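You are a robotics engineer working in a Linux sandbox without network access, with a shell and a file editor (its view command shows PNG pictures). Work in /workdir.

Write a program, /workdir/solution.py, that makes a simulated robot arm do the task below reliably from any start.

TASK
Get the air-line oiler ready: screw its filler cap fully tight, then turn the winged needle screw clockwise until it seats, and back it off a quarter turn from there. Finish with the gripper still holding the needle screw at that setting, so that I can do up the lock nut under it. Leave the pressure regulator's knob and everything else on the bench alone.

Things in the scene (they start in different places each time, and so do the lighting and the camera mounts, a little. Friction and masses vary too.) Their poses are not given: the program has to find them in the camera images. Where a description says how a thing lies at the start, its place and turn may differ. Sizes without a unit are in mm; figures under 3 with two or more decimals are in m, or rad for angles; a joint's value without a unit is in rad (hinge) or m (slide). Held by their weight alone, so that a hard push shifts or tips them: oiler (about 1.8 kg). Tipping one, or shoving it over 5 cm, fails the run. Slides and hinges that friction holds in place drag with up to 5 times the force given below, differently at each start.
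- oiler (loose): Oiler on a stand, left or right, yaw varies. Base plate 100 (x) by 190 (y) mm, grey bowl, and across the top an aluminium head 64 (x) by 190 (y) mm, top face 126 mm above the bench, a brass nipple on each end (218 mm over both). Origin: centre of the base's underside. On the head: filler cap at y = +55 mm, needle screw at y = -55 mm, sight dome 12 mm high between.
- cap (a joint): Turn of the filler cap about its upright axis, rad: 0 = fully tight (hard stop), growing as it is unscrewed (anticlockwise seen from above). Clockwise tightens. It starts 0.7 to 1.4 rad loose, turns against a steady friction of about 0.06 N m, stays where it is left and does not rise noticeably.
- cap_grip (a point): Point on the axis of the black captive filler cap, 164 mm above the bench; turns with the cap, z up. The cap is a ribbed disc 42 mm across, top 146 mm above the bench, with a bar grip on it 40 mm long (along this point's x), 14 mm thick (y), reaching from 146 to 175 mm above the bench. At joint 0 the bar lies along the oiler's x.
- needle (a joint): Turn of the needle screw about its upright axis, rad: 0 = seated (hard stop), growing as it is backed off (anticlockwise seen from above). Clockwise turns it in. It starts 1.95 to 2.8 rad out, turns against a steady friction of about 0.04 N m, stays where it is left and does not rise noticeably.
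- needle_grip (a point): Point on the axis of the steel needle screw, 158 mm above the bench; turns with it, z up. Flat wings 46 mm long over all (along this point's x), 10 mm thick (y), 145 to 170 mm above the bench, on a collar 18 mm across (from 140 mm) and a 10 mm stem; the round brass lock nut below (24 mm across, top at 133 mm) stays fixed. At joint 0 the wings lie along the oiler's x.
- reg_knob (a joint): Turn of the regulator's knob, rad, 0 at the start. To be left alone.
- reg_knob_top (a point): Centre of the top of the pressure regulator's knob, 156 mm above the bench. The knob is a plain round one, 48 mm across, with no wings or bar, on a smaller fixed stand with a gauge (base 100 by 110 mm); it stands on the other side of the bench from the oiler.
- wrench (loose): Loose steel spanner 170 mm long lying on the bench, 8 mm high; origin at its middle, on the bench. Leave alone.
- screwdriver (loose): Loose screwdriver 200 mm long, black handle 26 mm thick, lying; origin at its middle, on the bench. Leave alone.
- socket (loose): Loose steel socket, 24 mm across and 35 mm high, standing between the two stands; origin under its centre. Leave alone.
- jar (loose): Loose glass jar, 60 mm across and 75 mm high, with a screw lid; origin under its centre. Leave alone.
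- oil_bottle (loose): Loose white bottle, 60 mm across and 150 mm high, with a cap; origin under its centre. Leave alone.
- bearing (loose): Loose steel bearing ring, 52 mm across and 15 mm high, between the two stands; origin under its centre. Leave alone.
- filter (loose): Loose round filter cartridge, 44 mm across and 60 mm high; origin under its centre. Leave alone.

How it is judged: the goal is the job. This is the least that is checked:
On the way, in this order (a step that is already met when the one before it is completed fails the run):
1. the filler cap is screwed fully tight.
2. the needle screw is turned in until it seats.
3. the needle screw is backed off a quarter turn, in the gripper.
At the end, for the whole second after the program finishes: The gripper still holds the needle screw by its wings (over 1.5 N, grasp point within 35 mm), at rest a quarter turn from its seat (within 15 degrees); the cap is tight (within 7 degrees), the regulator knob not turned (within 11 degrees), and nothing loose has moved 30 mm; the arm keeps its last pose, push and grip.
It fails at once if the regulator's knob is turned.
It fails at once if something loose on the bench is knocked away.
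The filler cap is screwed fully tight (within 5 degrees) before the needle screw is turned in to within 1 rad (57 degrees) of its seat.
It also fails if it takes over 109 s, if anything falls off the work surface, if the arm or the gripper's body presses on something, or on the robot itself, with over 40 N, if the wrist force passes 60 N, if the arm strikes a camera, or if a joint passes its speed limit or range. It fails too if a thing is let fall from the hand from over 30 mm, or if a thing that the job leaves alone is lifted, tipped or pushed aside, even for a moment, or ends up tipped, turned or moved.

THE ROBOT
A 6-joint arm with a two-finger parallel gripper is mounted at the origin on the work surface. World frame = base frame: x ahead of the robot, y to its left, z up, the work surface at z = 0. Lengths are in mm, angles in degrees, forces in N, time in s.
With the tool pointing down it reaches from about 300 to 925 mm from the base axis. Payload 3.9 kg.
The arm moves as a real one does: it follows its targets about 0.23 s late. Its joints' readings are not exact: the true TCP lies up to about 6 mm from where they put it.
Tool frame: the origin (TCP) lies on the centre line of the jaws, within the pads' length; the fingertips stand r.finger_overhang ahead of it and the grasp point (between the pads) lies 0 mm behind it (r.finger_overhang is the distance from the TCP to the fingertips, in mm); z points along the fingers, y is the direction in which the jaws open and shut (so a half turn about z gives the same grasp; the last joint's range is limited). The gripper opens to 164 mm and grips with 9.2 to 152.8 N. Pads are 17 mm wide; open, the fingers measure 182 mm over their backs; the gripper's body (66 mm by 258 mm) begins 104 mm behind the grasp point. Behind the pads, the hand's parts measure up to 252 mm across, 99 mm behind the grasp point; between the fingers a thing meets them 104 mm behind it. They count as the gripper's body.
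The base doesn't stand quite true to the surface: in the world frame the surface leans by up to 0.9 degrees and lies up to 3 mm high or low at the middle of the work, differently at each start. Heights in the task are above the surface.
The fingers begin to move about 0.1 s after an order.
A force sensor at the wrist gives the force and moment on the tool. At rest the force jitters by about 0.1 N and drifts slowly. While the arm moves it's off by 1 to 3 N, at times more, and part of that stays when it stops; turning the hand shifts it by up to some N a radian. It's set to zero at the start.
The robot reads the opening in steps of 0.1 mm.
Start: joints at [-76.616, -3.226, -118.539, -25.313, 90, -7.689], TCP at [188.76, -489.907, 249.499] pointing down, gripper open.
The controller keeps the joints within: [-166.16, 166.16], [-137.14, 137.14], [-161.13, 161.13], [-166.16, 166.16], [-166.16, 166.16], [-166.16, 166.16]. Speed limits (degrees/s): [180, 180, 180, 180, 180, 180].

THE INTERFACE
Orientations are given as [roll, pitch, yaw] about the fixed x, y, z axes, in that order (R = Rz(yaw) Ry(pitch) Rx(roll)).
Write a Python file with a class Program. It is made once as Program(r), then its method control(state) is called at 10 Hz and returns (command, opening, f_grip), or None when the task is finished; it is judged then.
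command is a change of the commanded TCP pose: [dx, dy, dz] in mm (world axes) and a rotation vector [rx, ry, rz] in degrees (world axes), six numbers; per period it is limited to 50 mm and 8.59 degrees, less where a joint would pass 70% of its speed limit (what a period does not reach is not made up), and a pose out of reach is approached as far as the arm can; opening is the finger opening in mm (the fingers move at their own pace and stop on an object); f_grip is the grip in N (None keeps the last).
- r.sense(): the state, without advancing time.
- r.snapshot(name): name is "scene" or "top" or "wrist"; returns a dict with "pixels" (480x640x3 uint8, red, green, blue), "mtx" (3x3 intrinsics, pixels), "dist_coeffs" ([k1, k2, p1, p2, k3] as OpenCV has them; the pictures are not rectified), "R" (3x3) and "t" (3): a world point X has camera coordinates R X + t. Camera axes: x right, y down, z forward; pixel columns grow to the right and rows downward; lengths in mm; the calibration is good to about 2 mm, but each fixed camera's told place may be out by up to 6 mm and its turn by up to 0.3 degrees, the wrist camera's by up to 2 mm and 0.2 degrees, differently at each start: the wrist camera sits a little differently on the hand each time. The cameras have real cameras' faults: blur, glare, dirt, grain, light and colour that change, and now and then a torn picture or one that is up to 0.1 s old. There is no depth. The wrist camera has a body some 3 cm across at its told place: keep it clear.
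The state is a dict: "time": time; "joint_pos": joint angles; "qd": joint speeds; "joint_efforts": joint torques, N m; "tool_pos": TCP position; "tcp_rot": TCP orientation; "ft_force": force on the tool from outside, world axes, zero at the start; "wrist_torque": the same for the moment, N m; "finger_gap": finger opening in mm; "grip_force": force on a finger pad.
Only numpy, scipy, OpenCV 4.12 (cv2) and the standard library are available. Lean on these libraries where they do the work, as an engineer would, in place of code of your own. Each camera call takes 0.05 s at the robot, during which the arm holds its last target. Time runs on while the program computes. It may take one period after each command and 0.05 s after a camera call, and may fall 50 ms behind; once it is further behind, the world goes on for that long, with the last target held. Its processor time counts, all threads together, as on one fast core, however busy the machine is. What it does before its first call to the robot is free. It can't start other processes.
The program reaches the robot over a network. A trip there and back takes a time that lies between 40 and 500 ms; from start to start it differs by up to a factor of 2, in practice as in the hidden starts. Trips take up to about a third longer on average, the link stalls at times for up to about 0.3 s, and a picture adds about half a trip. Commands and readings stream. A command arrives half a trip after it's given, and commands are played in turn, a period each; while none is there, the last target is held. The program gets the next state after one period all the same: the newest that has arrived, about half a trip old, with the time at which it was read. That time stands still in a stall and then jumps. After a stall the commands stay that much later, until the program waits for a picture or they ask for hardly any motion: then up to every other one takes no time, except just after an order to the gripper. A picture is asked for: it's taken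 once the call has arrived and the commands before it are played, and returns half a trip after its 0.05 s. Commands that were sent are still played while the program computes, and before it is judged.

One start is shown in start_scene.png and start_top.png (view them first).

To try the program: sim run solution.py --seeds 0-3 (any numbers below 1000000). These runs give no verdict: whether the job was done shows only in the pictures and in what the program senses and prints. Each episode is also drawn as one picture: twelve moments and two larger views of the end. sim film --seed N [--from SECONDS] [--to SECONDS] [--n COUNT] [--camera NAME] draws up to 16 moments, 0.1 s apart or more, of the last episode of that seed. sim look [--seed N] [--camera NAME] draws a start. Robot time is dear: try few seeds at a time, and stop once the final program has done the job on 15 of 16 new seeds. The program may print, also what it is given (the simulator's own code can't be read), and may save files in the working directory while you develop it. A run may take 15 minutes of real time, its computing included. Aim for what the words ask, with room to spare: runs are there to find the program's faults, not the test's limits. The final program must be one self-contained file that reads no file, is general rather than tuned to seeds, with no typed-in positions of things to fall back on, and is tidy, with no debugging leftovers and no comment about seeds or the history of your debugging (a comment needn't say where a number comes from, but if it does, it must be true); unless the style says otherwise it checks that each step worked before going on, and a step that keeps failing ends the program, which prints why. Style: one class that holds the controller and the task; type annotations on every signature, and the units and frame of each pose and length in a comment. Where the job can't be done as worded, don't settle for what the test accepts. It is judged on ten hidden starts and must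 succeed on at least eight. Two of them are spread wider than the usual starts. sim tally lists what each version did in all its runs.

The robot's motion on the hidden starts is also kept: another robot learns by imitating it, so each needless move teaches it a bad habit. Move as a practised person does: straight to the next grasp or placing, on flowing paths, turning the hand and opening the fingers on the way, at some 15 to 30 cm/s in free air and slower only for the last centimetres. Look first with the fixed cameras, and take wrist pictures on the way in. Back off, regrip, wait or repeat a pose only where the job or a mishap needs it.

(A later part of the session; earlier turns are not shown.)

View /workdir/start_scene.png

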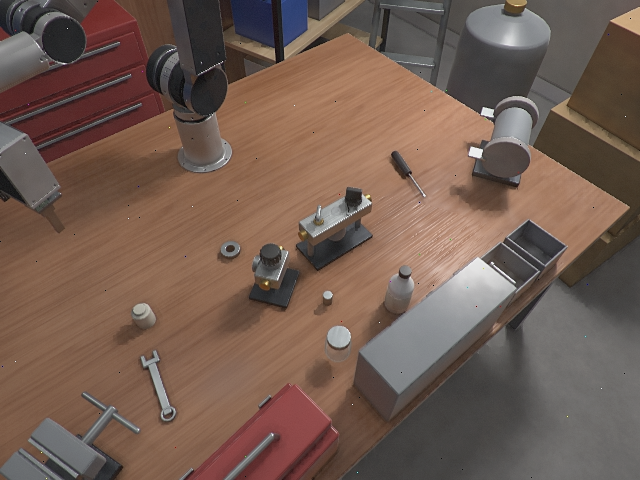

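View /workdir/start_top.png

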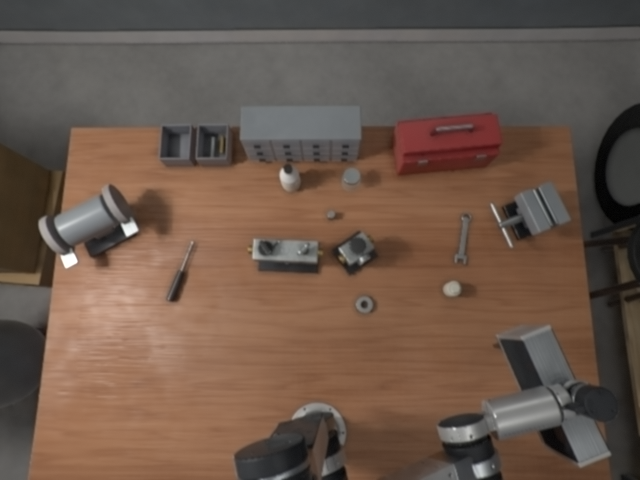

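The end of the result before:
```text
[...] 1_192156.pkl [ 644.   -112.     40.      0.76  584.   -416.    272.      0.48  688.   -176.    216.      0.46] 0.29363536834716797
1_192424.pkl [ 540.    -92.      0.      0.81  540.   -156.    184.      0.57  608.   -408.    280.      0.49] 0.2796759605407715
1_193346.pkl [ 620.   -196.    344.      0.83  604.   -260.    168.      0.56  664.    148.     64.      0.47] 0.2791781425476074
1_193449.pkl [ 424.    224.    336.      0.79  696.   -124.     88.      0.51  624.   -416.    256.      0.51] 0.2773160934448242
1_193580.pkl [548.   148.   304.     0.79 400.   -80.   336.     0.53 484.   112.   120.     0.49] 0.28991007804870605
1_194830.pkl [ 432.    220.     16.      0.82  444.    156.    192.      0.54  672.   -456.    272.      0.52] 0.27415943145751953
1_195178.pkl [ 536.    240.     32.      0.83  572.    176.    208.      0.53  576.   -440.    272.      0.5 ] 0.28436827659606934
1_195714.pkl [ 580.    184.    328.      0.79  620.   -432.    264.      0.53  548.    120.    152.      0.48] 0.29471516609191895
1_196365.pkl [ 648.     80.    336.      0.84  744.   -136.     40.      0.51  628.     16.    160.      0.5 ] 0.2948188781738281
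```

```bash
cd /workdir; (sed -n '1,/^cache={}/p' dev/coarse.py; cat <<'E'
import pickle
class Program:
    def __init__(self, r):
        self.r=r; self.g=self.run(); self.log=[]; self.open=164
    def control(self, s):
        self.s=s
        try: c=next(self.g)
        except StopIteration:
            pickle.dump({'log':self.log,**self.d},open(self.name,'wb')); return None
        self.log.append((s,self.p.copy()))
        return c,self.open,20
    def move(self,goal,v=250,w=70):
        a=self.p.copy(); d=goal-a
        T=max(1.5*np.linalg.norm(d[:3])/v,1.5*abs(d[3])/w,.6); n=int(np.ceil(T*10))
        for i in range(1,n+1):
            u=i/n; q=a+d*(3*u*u-2*u**3); e=q-self.p; self.p=q
            yield np.array([e[0],e[1],e[2],0,0,e[3]])
    def wait(self,n):
        for _ in range(n): yield np.zeros(6)
    def run(self):
        s=self.s; self.p=np.r_[s['tool_pos'],s['tcp_rot'][2]]
        self.d=d={c:self.r.snapshot(c) for c in('top','scene')}; d['w']=[]
        self.name='/workdir/dev/data/p2_%d.pkl'%(np.abs(d['top']['t']*100).sum()); print(self.name)
        x,y,phi,_=cands(d['top'])[0]; phi=(phi+180)%360-180; d['coarse']=(x,y,phi)
        ey=np.array([-np.sin(np.radians(phi)),np.cos(np.radians(phi))])
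        self.open=50
        for pt,psi in((np.r_[x,y]+55*ey,phi+60),(np.r_[x,y]-55*ey,phi+136)):
            q1=np.degrees(np.arctan2(pt[1],pt[0]))
            if pt@ey<np.r_[x,y]@ey and q1-phi<-14: psi-=180
            ex=np.array([np.cos(np.radians(psi)),np.sin(np.radians(psi))])
            yield from self.move(np.r_[pt-30*ex,230,psi],v=350,w=80)
            yield from self.wait(4)
            sh=self.r.snapshot('wrist'); sh['state']=self.r.sense(); d['w'].append(sh)
            yield from self.wait(2)
E
) > dev/probe2.py; time sim run dev/probe2.py --seeds 0-5 | tee dev/p2.log
cat > dev/a2.py <<'E'
import pickle,glob,numpy as np,cv2
fs=sorted(glob.glob('dev/data/p2_*'))
t=[]
for f in fs:
    d=pickle.load(open(f,'rb'))
    t+= [w['pixels'][:320,:,::-1] for w in d['w']]
cv2.imwrite('dev/v.png',np.vstack([np.hstack(t[i:i+3]) for i in range(0,12,3)]))
E
python3 dev/a2.py
```

View /workdir/dev/v.png

```text
seed 0: ran (9.27 s, 0.14 s of it while the program computed)
  peaks (forces smoothed over 0.04 s; joint_speed as a share of its limit): {'wrist_N': 1.13, 'joint_speed': 0.47}
  printed:
    /workdir/dev/data/p2_189646.pkl
seed 1: ran (10.32 s, 0.15 s of it while the program computed)
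  peaks (forces smoothed over 0.04 s; joint_speed as a share of its limit): {'wrist_N': 0.56, 'joint_speed': 0.41}
  printed:
    /workdir/dev/data/p2_191486.pkl
seed 2: ran (9.55 s, 0.14 s of it while the program computed)
  peaks (forces smoothed over 0.04 s; joint_speed as a share of its limit): {'wrist_N': 0.82, 'joint_speed': 0.46}
  printed:
    /workdir/dev/data/p2_193449.pkl
seed 3: ran (9.88 s, 0.38 s of it while the program computed)
  peaks (forces smoothed over 0.04 s; joint_speed as a share of its limit): {'wrist_N': 0.8, 'joint_speed': 0.4}
  printed:
    /workdir/dev/data/p2_190065.pkl
seed 4: ran (9.25 s, 0.2 s of it while the program computed)
  peaks (forces smoothed over 0.04 s; joint_speed as a share of its limit): {'wrist_N': 1.5, 'joint_speed': 0.46}
  printed:
    /workdir/dev/data/p2_196365.pkl
seed 5: ran (8.67 s, 0.11 s of it while the program computed)
  peaks (forces smoothed over 0.04 s; joint_speed as a share of its limit): {'wrist_N': 2.52, 'joint_speed': 0.43}
  printed:
    /workdir/dev/data/p2_191634.pkl
seed 0 drawn, picture: /workdir/pics/film_22_0.png
seed 1 drawn, picture: /workdir/pics/film_22_1.png
seed 2 drawn, picture: /workdir/pics/film_22_2.png
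seed 3 drawn, picture: /workdir/pics/film_22_3.png
seed 4 drawn, picture: /workdir/pics/film_22_4.png
seed 5 drawn, picture: /workdir/pics/film_22_5.png
6 run

real	0m32.618s
user	0m0.038s
sys	0m0.016s
```

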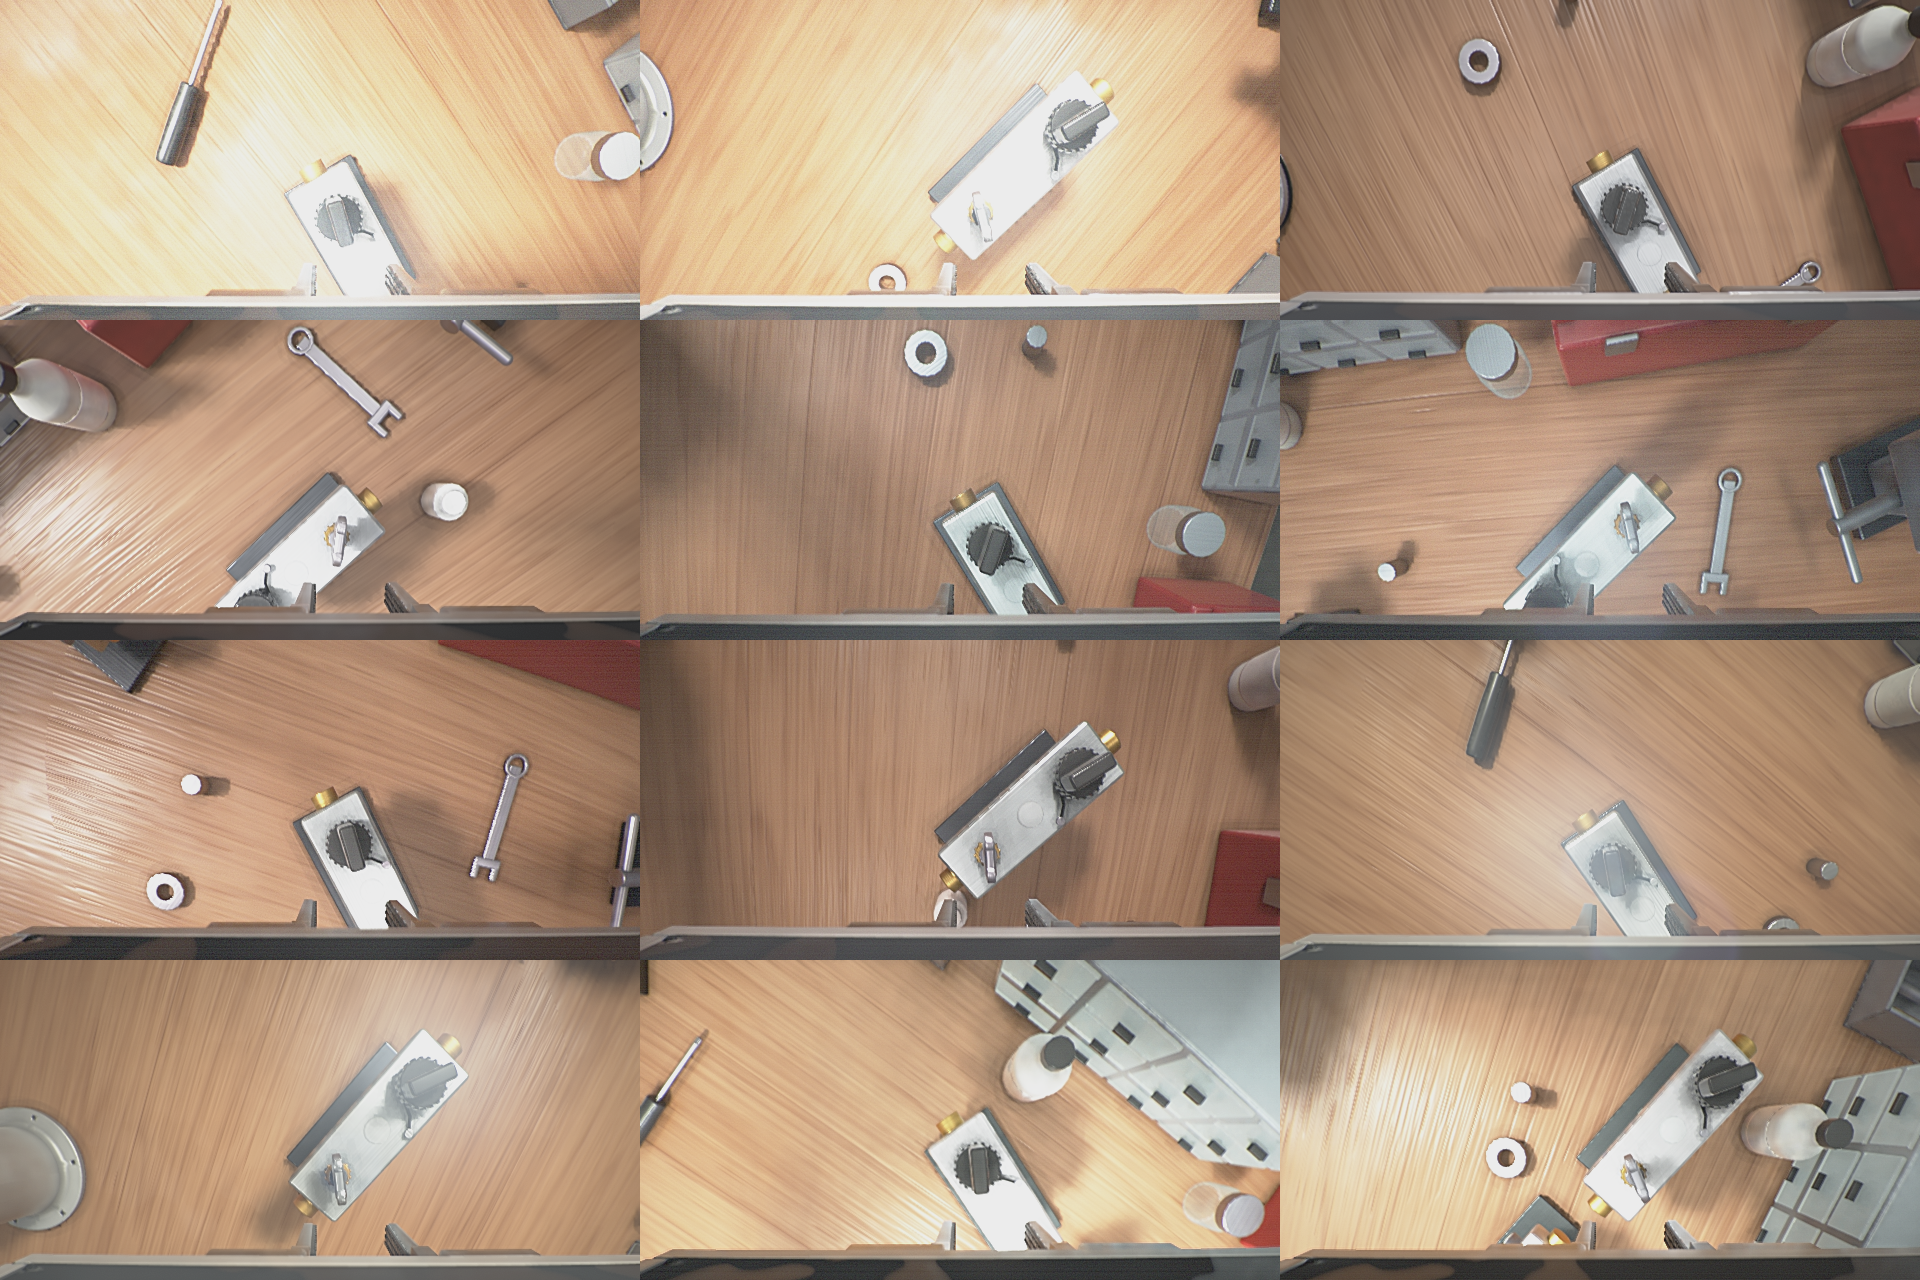

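```bash
cd /workdir; cat > dev/a3.py <<'E'
import pickle,glob,numpy as np,cv2
np.set_printoptions(precision=2,suppress=True,linewidth=200)
fs=sorted(glob.glob('dev/data/p2_*'))
t=[]
for f in fs:
    d=pickle.load(open(f,'rb'))
    t+= [cv2.resize(w['pixels'][165:305,280:420,::-1],None,fx=3.4,fy=3.4,interpolation=cv2.INTER_CUBIC) for w in d['w']]
cv2.imwrite('dev/v.png',np.vstack([np.hstack(t[i:i+4]) for i in range(0,12,4)]))
for f in fs[2:3]+fs[3:4]:
    d=pickle.load(open(f,'rb'))
    for s,p in d['log']: print('%.2f'%s['time'],p,s['tool_pos'],s['tcp_rot'],s['ft_force'],s['wrist_torque'],s['finger_gap'])
E
python3 dev/a3.py; python3 -c "import matplotlib; print('mpl')"
```

View /workdir/dev/v.png

```text
0.00 [ 189.75 -488.82  248.97  -68.44] [ 188.67 -489.51  249.02] [-179.99    0.06  -68.93] [0. 0. 0.] [0.01 0.01 0.  ] 164.04
1.18 [ 192.9  -486.79  248.81  -67.03] [ 188.64 -489.53  249.06] [-179.99    0.06  -68.93] [-0.03  0.05  0.01] [ 0.   -0.01  0.01] 164.04
1.28 [ 197.99 -483.53  248.55  -64.75] [ 188.63 -489.49  249.  ] [-179.99    0.07  -68.93] [-0.05  0.01 -0.05] [ 0.01  0.01 -0.01] 164.04
1.37 [ 204.88 -479.11  248.2   -61.67] [ 188.65 -489.49  249.04] [-179.99    0.06  -68.93] [-0.07 -0.06  0.01] [-0.   -0.    0.01] 164.04
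1.52 [ 213.42 -473.63  247.77  -57.84] [ 188.66 -489.5   249.03] [-179.99    0.06  -68.93] [ 0.05 -0.02 -0.04] [ 0.01 -0.    0.01] 164.04
1.57 [ 223.48 -467.17  247.27  -53.34] [ 188.66 -489.5   249.05] [-179.99    0.06  -68.92] [-0.06  0.07 -0.27] [ 0.01 -0.01 -0.02] 162.36
1.62 [ 234.92 -459.83  246.69  -48.21] [ 188.75 -489.43  249.06] [-179.99    0.06  -68.85] [-0.26  0.29 -0.23] [-0.01  0.01  0.  ] 156.96
1.82 [ 247.6  -451.68  246.05  -42.53] [ 192.07 -487.81  249.48] [180.     0.   -67.37] [-0.35  0.23  0.61] [-0.03  0.05 -0.01] 127.08
1.90 [ 261.39 -442.83  245.35  -36.36] [ 194.63 -486.2   249.34] [-180.      0.    -66.26] [-0.05  0.01  0.61] [-0.03  0.04 -0.01] 115.92000000000002
2.02 [ 276.15 -433.36  244.61  -29.75] [ 200.8  -482.25  248.96] [180.     0.   -63.51] [-0.43 -0.07 -0.36] [-0.02  0.03  0.01] 97.32000000000001
2.12 [ 291.74 -423.36  243.82  -22.77] [ 207.8  -477.81  248.59] [-180.      0.    -60.41] [-0.72  0.82  0.03] [-0.03  0.04 -0.01] 82.44
2.15 [ 308.01 -412.91  243.    -15.48] [ 209.8  -476.55  248.51] [180.     0.   -59.52] [-0.11  1.17 -0.46] [-0.01  0.03 -0.  ] 78.60000000000001
2.25 [ 324.84 -402.11  242.15   -7.94] [ 218.84 -470.83  248.06] [180.     0.   -55.49] [ 1.2   0.62 -0.56] [-0.02  0.02 -0.  ] 63.72
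2.42 [ 342.09 -391.04  241.28   -0.22] [ 238.1  -458.58  247.06] [-180.      0.    -46.89] [-0.33 -0.45  0.16] [-0.02  0.02  0.01] 50.4
2.52 [ 359.6  -379.8   240.4     7.63] [ 250.87 -450.5   246.48] [180.   -0.  -41.2] [-0.55  1.24  1.14] [-0.01  0.02  0.01] 50.04
2.59 [ 377.26 -368.46  239.51   15.54] [ 260.   -444.7   246.02] [180.    -0.   -37.13] [ 0.2   1.42 -0.09] [0.   0.02 0.01] 50.04
2.69 [ 394.92 -357.13  238.62   23.44] [ 274.46 -435.44  245.31] [180.    -0.   -30.65] [ 0.19 -0.28  0.61] [-0.    0.    0.02] 50.04
2.83 [ 412.44 -345.88  237.74   31.29] [ 295.15 -422.36  244.97] [179.95  -0.06 -21.43] [0.   0.05 0.96] [-0.01 -0.    0.01] 50.04
2.91 [ 429.68 -334.82  236.87   39.01] [ 308.5  -413.51  244.04] [179.96  -0.04 -15.39] [-0.08  0.04 -0.04] [-0.01  0.    0.01] 50.04
3.02 [ 446.51 -324.01  236.02   46.55] [ 327.63 -400.37  242.18] [-179.96    0.02   -6.65] [ 0.46 -0.04 -0.26] [0.02 0.   0.01] 50.04
3.12 [ 462.79 -313.57  235.2    53.84] [ 344.71 -389.43  241.3 ] [-179.97    0.02    1.03] [0.46 0.07 0.8 ] [ 0.02 -0.01  0.02] 50.04
3.18 [ 478.37 -303.56  234.41   60.82] [ 354.86 -382.97  240.84] [-179.97    0.02    5.58] [ 0.11  0.56 -0.36] [ 0.03 -0.01  0.03] 50.04
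3.30 [ 493.13 -294.09  233.67   67.43] [ 375.24 -369.9   239.83] [-179.97    0.02   14.73] [ 0.19  1.74 -0.76] [ 0.02 -0.01  0.01] 50.04
3.40 [ 506.92 -285.24  232.97   73.61] [ 392.7  -358.67  238.96] [-179.96    0.01   22.58] [ 0.68  0.24 -0.02] [ 0.03 -0.01  0.01] 50.04
3.46 [ 519.61 -277.1   232.33   79.29] [ 402.84 -352.12  238.41] [-179.96    0.01   27.14] [-0.02  1.18  0.68] [ 0.02 -0.01  0.02] 50.04
3.56 [ 531.05 -269.75  231.76   84.41] [ 420.12 -341.05  237.62] [-179.96    0.     34.89] [-0.75  1.   -0.9 ] [ 0.03 -0.02  0.02] 50.04
3.72 [ 541.11 -263.3   231.25   88.92] [ 446.64 -323.97  236.29] [-179.96   -0.     46.8 ] [ 0.42  1.56 -0.16] [ 0.04 -0.02  0.01] 50.04
3.82 [ 549.65 -257.81  230.82   92.74] [ 462.67 -313.61  235.43] [-179.95   -0.     54.02] [ 0.9   1.58 -0.57] [ 0.04 -0.02  0.01] 50.04
3.88 [ 556.53 -253.4   230.47   95.82] [ 473.05 -306.92  234.96] [-179.96   -0.01   58.67] [-0.5   1.17 -0.45] [ 0.04 -0.03  0.01] 50.04
3.98 [ 561.62 -250.13  230.21   98.1 ] [ 487.86 -297.37  234.2 ] [-179.95   -0.01   65.32] [-0.85  2.09 -0.71] [ 0.06 -0.03  0.03] 50.04
4.08 [ 564.77 -248.11  230.05   99.52] [ 501.79 -288.35  233.51] [-179.96   -0.02   71.57] [-0.14  1.55 -0.2 ] [ 0.04 -0.03  0.02] 50.04
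4.22 [ 565.86 -247.41  230.    100.  ] [ 518.72 -277.46  232.7 ] [-179.97   -0.01   79.15] [ 0.07  0.98 -0.16] [ 0.04 -0.03  0.02] 50.04
4.33 [ 565.86 -247.41  230.    100.  ] [ 531.   -269.75  232.24] [179.99   0.    84.57] [-0.    1.43  0.04] [ 0.05 -0.03  0.03] 50.04
4.42 [ 565.86 -247.41  230.    100.  ] [ 540.57 -263.65  231.85] [179.97   0.02  88.81] [-0.22  0.53  0.77] [ 0.05 -0.03  0.01] 50.04
4.53 [ 565.86 -247.41  230.    100.  ] [ 548.38 -258.55  231.47] [179.97   0.02  92.32] [1.   1.92 0.14] [ 0.04 -0.02  0.03] 50.04
4.57 [ 565.86 -247.41  230.    100.  ] [ 551.23 -256.69  231.28] [179.97   0.02  93.6 ] [0.51 1.47 0.24] [ 0.06 -0.03  0.01] 50.04
4.65 [ 565.86 -247.41  230.    100.  ] [ 556.21 -253.46  231.06] [179.97   0.02  95.83] [0.51 0.86 0.25] [ 0.07 -0.03  0.02] 50.04
5.38 [ 565.86 -247.41  230.    100.  ] [ 565.89 -247.85  230.49] [180.     0.    99.99] [-0.64  1.36  0.27] [0.04 0.01 0.01] 50.04
5.51 [ 566.11 -247.79  230.     99.25] [ 565.91 -247.79  230.44] [-180.   -0.  100.] [-0.63  1.35  0.3 ] [0.05 0.01 0.01] 50.04
5.61 [ 566.85 -248.89  230.     97.09] [ 565.94 -247.84  230.51] [180.     0.01 100.  ] [-0.67  1.36  0.32] [0.05 0.   0.02] 50.04
5.71 [ 568.02 -250.61  230.     93.68] [ 565.94 -247.81  230.51] [180.   0. 100.] [-0.67  1.34  0.25] [0.04 0.   0.01] 50.04
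5.81 [ 569.56 -252.89  230.     89.18] [ 565.96 -247.79  230.5 ] [180.   0. 100.] [-0.72  1.32  0.27] [0.04 0.01 0.02] 50.04
5.91 [ 571.41 -255.63  230.     83.75] [ 565.97 -247.81  230.49] [180.   0. 100.] [-0.69  1.36  0.23] [0.04 0.02 0.02] 50.04
5.99 [ 573.54 -258.78  230.     77.54] [ 566.   -247.84  230.48] [180.     0.    99.98] [-1.01  1.23  0.28] [0.04 0.01 0.02] 50.04
6.09 [ 575.88 -262.24  230.     70.7 ] [ 566.25 -247.99  230.51] [180.     0.    99.41] [-0.57  1.58  0.26] [0.05 0.02 0.01] 50.04
6.20 [ 578.38 -265.94  230.     63.39] [ 566.89 -248.34  230.46] [-180.     -0.     97.98] [-1.19  2.03  0.16] [0.05 0.01 0.03] 50.04
6.28 [ 580.98 -269.79  230.     55.77] [ 567.62 -249.11  230.51] [180.     0.    96.11] [-0.85  1.55 -0.18] [0.04 0.02 0.02] 50.04
6.36 [ 583.64 -273.73  230.     48.  ] [ 568.44 -250.24  230.48] [-180.     -0.     93.75] [-0.99  1.84 -0.39] [0.06 0.01 0.03] 50.04
6.50 [ 586.3  -277.66  230.     40.23] [ 570.39 -253.04  230.49] [180.   -0.   88.2] [-0.09  0.85 -0.45] [0.04 0.01 0.02] 50.04
6.60 [ 588.91 -281.51  230.     32.61] [ 571.8  -255.13  230.48] [-180.      0.     84.05] [-0.62  1.67 -0.55] [0.06 0.02 0.02] 50.04
6.70 [ 591.4  -285.21  230.     25.3 ] [ 573.62 -257.74  230.47] [-180.      0.     78.78] [-1.8  -0.09  0.6 ] [ 0.06 -0.    0.03] 50.04
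6.81 [ 593.74 -288.67  230.     18.46] [ 575.96 -261.16  230.49] [-180.   -0.   72.] [-0.53  2.07 -1.15] [0.06 0.01 0.02] 50.04
6.91 [ 595.87 -291.82  230.     12.25] [ 578.33 -264.67  230.47] [-180.      0.     65.06] [-1.07  1.44 -0.73] [0.04 0.   0.02] 50.04
6.99 [ 597.73 -294.57  230.      6.82] [ 580.41 -267.78  230.47] [-179.99   -0.     58.95] [-0.1   1.29 -0.14] [ 0.04 -0.    0.01] 50.04
7.08 [ 599.27 -296.84  230.      2.32] [ 582.78 -271.3   230.46] [-179.99   -0.     52.02] [-0.32  1.6   0.31] [0.03 0.   0.02] 50.04
7.21 [ 600.43 -298.57  230.     -1.09] [ 586.08 -276.16  230.5 ] [180.    -0.    42.47] [-0.62  1.28 -0.74] [ 0.03 -0.02  0.02] 50.04
7.28 [ 601.17 -299.66  230.     -3.25] [ 588.   -279.02  230.45] [-180.      0.     36.81] [ 0.07 -0.1  -0.52] [0.03 0.   0.03] 50.04
7.38 [ 601.43 -300.04  230.     -4.  ] [ 590.3  -282.45  230.45] [-180.      0.     30.06] [-0.54  0.77  0.3 ] [ 0.01 -0.02  0.01] 50.04
7.47 [ 601.43 -300.04  230.     -4.  ] [ 592.73 -285.97  230.45] [-180.      0.     23.06] [0.31 1.02 1.14] [ 0.02 -0.01  0.02] 50.04
7.58 [ 601.43 -300.04  230.     -4.  ] [ 595.11 -289.53  230.44] [-180.      0.     16.08] [-0.08  1.09  0.03] [ 0.01 -0.02  0.02] 50.04
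7.68 [ 601.43 -300.04  230.     -4.  ] [ 597.08 -292.4   230.43] [-180.      0.     10.36] [ 0.32 -0.24  0.4 ] [ 0.02 -0.03  0.02] 50.04
7.80 [ 601.43 -300.04  230.     -4.  ] [ 599.01 -295.22  230.44] [180.     0.     4.77] [-0.21  0.63  0.98] [ 0.01 -0.02  0.03] 50.04
7.91 [ 601.43 -300.04  230.     -4.  ] [ 600.33 -297.24  230.42] [-180.      0.      0.83] [0.13 0.53 0.37] [ 0.01 -0.03 -0.  ] 50.04
8.57 [ 601.43 -300.04  230.     -4.  ] [ 601.54 -300.41  230.5 ] [180.    -0.    -3.98] [0.26 0.85 0.08] [ 0.03 -0.02  0.02] 50.04
0.00 [ 191.56 -487.18  248.87  -68.13] [ 188.69 -489.51  249.04] [-179.99    0.06  -68.92] [0. 0. 0.] [-0.01 -0.   -0.  ] 164.04
1.30 [ 199.74 -480.55  248.39  -65.87] [ 188.66 -489.52  249.07] [-179.99    0.06  -68.93] [-0.04  0.01  0.01] [ 0.   -0.    0.01] 164.04
1.42 [ 212.57 -470.15  247.63  -62.34] [ 188.66 -489.51  249.08] [-179.99    0.06  -68.93] [-0.05 -0.17 -0.02] [-0.01 -0.    0.01] 164.04
1.51 [ 229.38 -456.53  246.64  -57.7 ] [ 188.67 -489.49  249.04] [-179.99    0.06  -68.93] [-0.04 -0.07 -0.03] [ 0.  0. -0.] 164.04
1.61 [ 249.51 -440.21  245.45  -52.15] [ 188.7  -489.5   249.06] [-179.99    0.06  -68.92] [-0.05 -0.08 -0.01] [ 0.01  0.01 -0.  ] 164.04
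1.68 [ 272.29 -421.75  244.1   -45.87] [ 188.67 -489.49  249.09] [-179.99    0.06  -68.93] [-0.43 -0.18 -0.09] [-0.03  0.05 -0.01] 163.44
1.80 [ 297.06 -401.67  242.64  -39.04] [ 190.61 -488.3   249.47] [180.     0.01 -68.39] [-0.88 -1.21 -0.  ] [-0.07  0.09 -0.01] 150.24
1.90 [ 323.16 -380.51  241.1   -31.84] [ 195.8  -484.12  249.08] [-180.      0.02  -66.95] [-0.66 -0.91  0.01] [-0.07  0.09 -0.01] 135.72
1.98 [ 349.92 -358.82  239.52  -24.46] [ 203.38 -478.2   248.67] [-180.      0.01  -64.89] [-1.07 -1.35  0.84] [-0.12  0.1  -0.02] 123.36
2.10 [ 376.69 -337.13  237.94  -17.08] [ 218.77 -466.07  247.78] [-180.      0.01  -60.72] [ 0.24 -1.42  1.11] [-0.09  0.11 -0.  ] 105.96
2.20 [ 402.79 -315.97  236.4    -9.89] [ 235.91 -452.58  246.81] [-180.      0.01  -56.07] [-1.1  -0.01 -0.15] [-0.07  0.09 -0.  ] 91.08000000000001
2.27 [ 427.56 -295.89  234.94   -3.05] [ 249.09 -442.17  246.11] [180.    -0.   -52.48] [-1.15 -1.12  0.21] [-0.07  0.06 -0.02] 81.12
2.38 [ 450.34 -277.43  233.59    3.23] [ 274.96 -421.66  244.57] [-180.      0.    -45.41] [-0.91 -1.85  0.81] [-0.04  0.03 -0.01] 63.72
2.48 [ 470.47 -261.12  232.4     8.78] [ 299.24 -402.32  243.14] [-180.      0.    -38.76] [-0.33 -2.14 -0.04] [-0.03  0.   -0.02] 52.2
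2.58 [ 487.28 -247.49  231.41   13.41] [ 323.26 -382.79  242.1 ] [179.99  -0.04 -32.13] [3.59 1.27 1.21] [ 0.18 -0.26  0.01] 50.28
2.67 [ 500.1  -237.09  230.65   16.95] [ 339.4  -369.25  241.45] [179.97  -0.07 -27.65] [ 0.36 -0.42  1.85] [-0.09  0.09  0.01] 50.04
2.77 [ 508.29 -230.46  230.17   19.21] [ 358.32 -352.89  239.45] [-179.98    0.01  -22.24] [ 0.35 -1.4  -0.17] [-0.06  0.1  -0.  ] 50.04
2.88 [ 511.16 -228.13  230.     20.  ] [ 380.88 -334.56  237.83] [-179.96    0.03  -15.97] [-0.67 -0.72  0.14] [-0.05  0.03  0.01] 50.04
2.98 [ 511.16 -228.13  230.     20.  ] [ 404.78 -315.37  236.52] [-179.97    0.03   -9.37] [ 1.34 -1.49  0.61] [-0.01 -0.01  0.02] 50.04
3.12 [ 511.16 -228.13  230.     20.  ] [ 437.34 -288.81  234.63] [-179.96    0.03   -0.34] [-0.23 -1.43  0.14] [ 0.01 -0.04  0.04] 50.04
3.19 [ 511.16 -228.13  230.     20.  ] [ 453.1  -275.83  233.7 ] [-179.96    0.03    4.03] [ 1.   -1.43  1.64] [ 0.02 -0.06  0.03] 50.04
3.32 [ 511.16 -228.13  230.     20.  ] [ 475.84 -256.92  232.34] [-179.96    0.03   10.36] [-0.42 -0.79  2.24] [ 0.05 -0.08  0.02] 50.04
3.42 [ 511.16 -228.13  230.     20.  ] [ 490.04 -244.98  231.43] [-179.95    0.03   14.33] [-0.75 -0.15 -0.38] [ 0.07 -0.1   0.03] 50.04
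4.14 [ 511.16 -228.13  230.     20.  ] [ 511.15 -228.58  230.46] [-179.99   -0.01   19.97] [-0.36 -1.04  0.01] [-0.04  0.01  0.04] 50.04
4.23 [ 510.66 -229.45  230.     20.97] [ 511.2  -228.56  230.47] [-180.     -0.01   19.99] [-0.38 -1.03  0.16] [-0.04  0.01  0.03] 50.04
4.35 [ 509.25 -233.17  230.     23.69] [ 511.22 -228.5   230.43] [-179.99   -0.     19.99] [-0.25 -0.95  0.13] [-0.04  0.02  0.04] 50.04
4.45 [ 507.07 -238.93  230.     27.9 ] [ 511.21 -228.55  230.48] [180.    -0.    19.99] [-0.27 -0.91  0.21] [-0.03  0.01  0.04] 50.04
4.55 [ 504.25 -246.34  230.     33.33] [ 511.26 -228.51  230.48] [-180.   -0.   20.] [-0.23 -1.03  0.15] [-0.04  0.01  0.05] 50.04
4.67 [ 500.95 -255.05  230.     39.7 ] [ 511.26 -228.51  230.48] [180.  -0.  20.] [-0.26 -1.01  0.19] [-0.01  0.02  0.04] 50.04
4.77 [ 497.3  -264.68  230.     46.75] [ 511.24 -228.55  230.44] [-180.     -0.     20.17] [-0.53 -1.01  0.08] [-0.03  0.02  0.03] 50.04
4.81 [ 493.44 -274.86  230.     54.21] [ 511.25 -228.58  230.46] [-180.     0.    20.4] [-0.29 -0.42 -0.23] [ 0.02 -0.01  0.03] 50.04
4.91 [ 489.51 -285.23  230.     61.79] [ 510.72 -230.    230.46] [-180.     -0.     21.63] [-0.24  0.27 -0.8 ] [ 0.01 -0.01  0.01] 50.04
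5.06 [ 485.64 -295.42  230.     69.25] [ 508.78 -235.37  230.5 ] [180.    -0.01  25.6 ] [ 0.16  0.64 -0.02] [ 0.04 -0.03  0.  ] 50.04
5.11 [ 481.99 -305.05  230.     76.3 ] [ 507.73 -238.09  230.47] [180.    -0.    27.57] [ 0.59  0.91 -0.14] [ 0.05 -0.03  0.01] 50.04
5.21 [ 478.69 -313.75  230.     82.67] [ 505.32 -244.74  230.55] [179.99  -0.01  32.41] [ 0.34 -0.89  0.76] [0.02 0.   0.01] 50.04
5.38 [ 475.88 -321.17  230.     88.1 ] [ 499.87 -259.51  230.58] [179.97  -0.01  43.13] [ 0.2  -0.06 -1.13] [-0.03 -0.02  0.02] 50.04
5.48 [ 473.7  -326.92  230.     92.31] [ 496.53 -268.55  230.63] [179.96  -0.    49.67] [ 0.41 -0.64 -0.71] [-0.04 -0.03  0.05] 50.04
5.57 [ 472.28 -330.65  230.     95.03] [ 493.84 -275.74  230.66] [179.95   0.01  54.85] [ 0.72 -1.51 -0.6 ] [-0.06 -0.    0.05] 50.04
5.66 [ 471.78 -331.97  230.     96.  ] [ 491.25 -282.83  230.74] [179.93   0.02  60.01] [-0.67 -0.97 -0.68] [-0.01 -0.03  0.03] 50.04
5.74 [ 471.78 -331.97  230.     96.  ] [ 488.64 -289.91  230.8 ] [179.92   0.03  65.19] [ 0.39  0.56 -0.16] [-0.01 -0.02  0.04] 50.04
5.88 [ 471.78 -331.97  230.     96.  ] [ 483.92 -302.56  230.83] [179.92   0.05  74.41] [-0.27 -1.42  0.73] [-0.02  0.    0.03] 50.04
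5.97 [ 471.78 -331.97  230.     96.  ] [ 481.22 -309.62  230.82] [179.93   0.05  79.57] [-0.84 -1.65  0.53] [-0.03 -0.02  0.04] 50.04
6.07 [ 471.78 -331.97  230.     96.  ] [ 478.29 -317.27  230.82] [179.93   0.06  85.1 ] [ 0.72 -1.96  0.28] [-0.07 -0.02  0.06] 50.04
6.17 [ 471.78 -331.97  230.     96.  ] [ 475.76 -323.86  230.77] [179.94   0.07  89.92] [ 0.62 -2.01  0.06] [-0.07  0.01  0.04] 50.04
6.82 [ 471.78 -331.97  230.     96.  ] [ 471.93 -332.34  230.52] [180.     0.02  95.98] [ 0.63 -0.96  0.06] [-0.03 -0.03  0.06] 50.04
Traceback (most recent call last):
  File "<string>", line 1, in <module>
    import matplotlib; print('mpl')
    ^^^^^^^^^^^^^^^^^
ModuleNotFoundError: No module named 'matplotlib'
```

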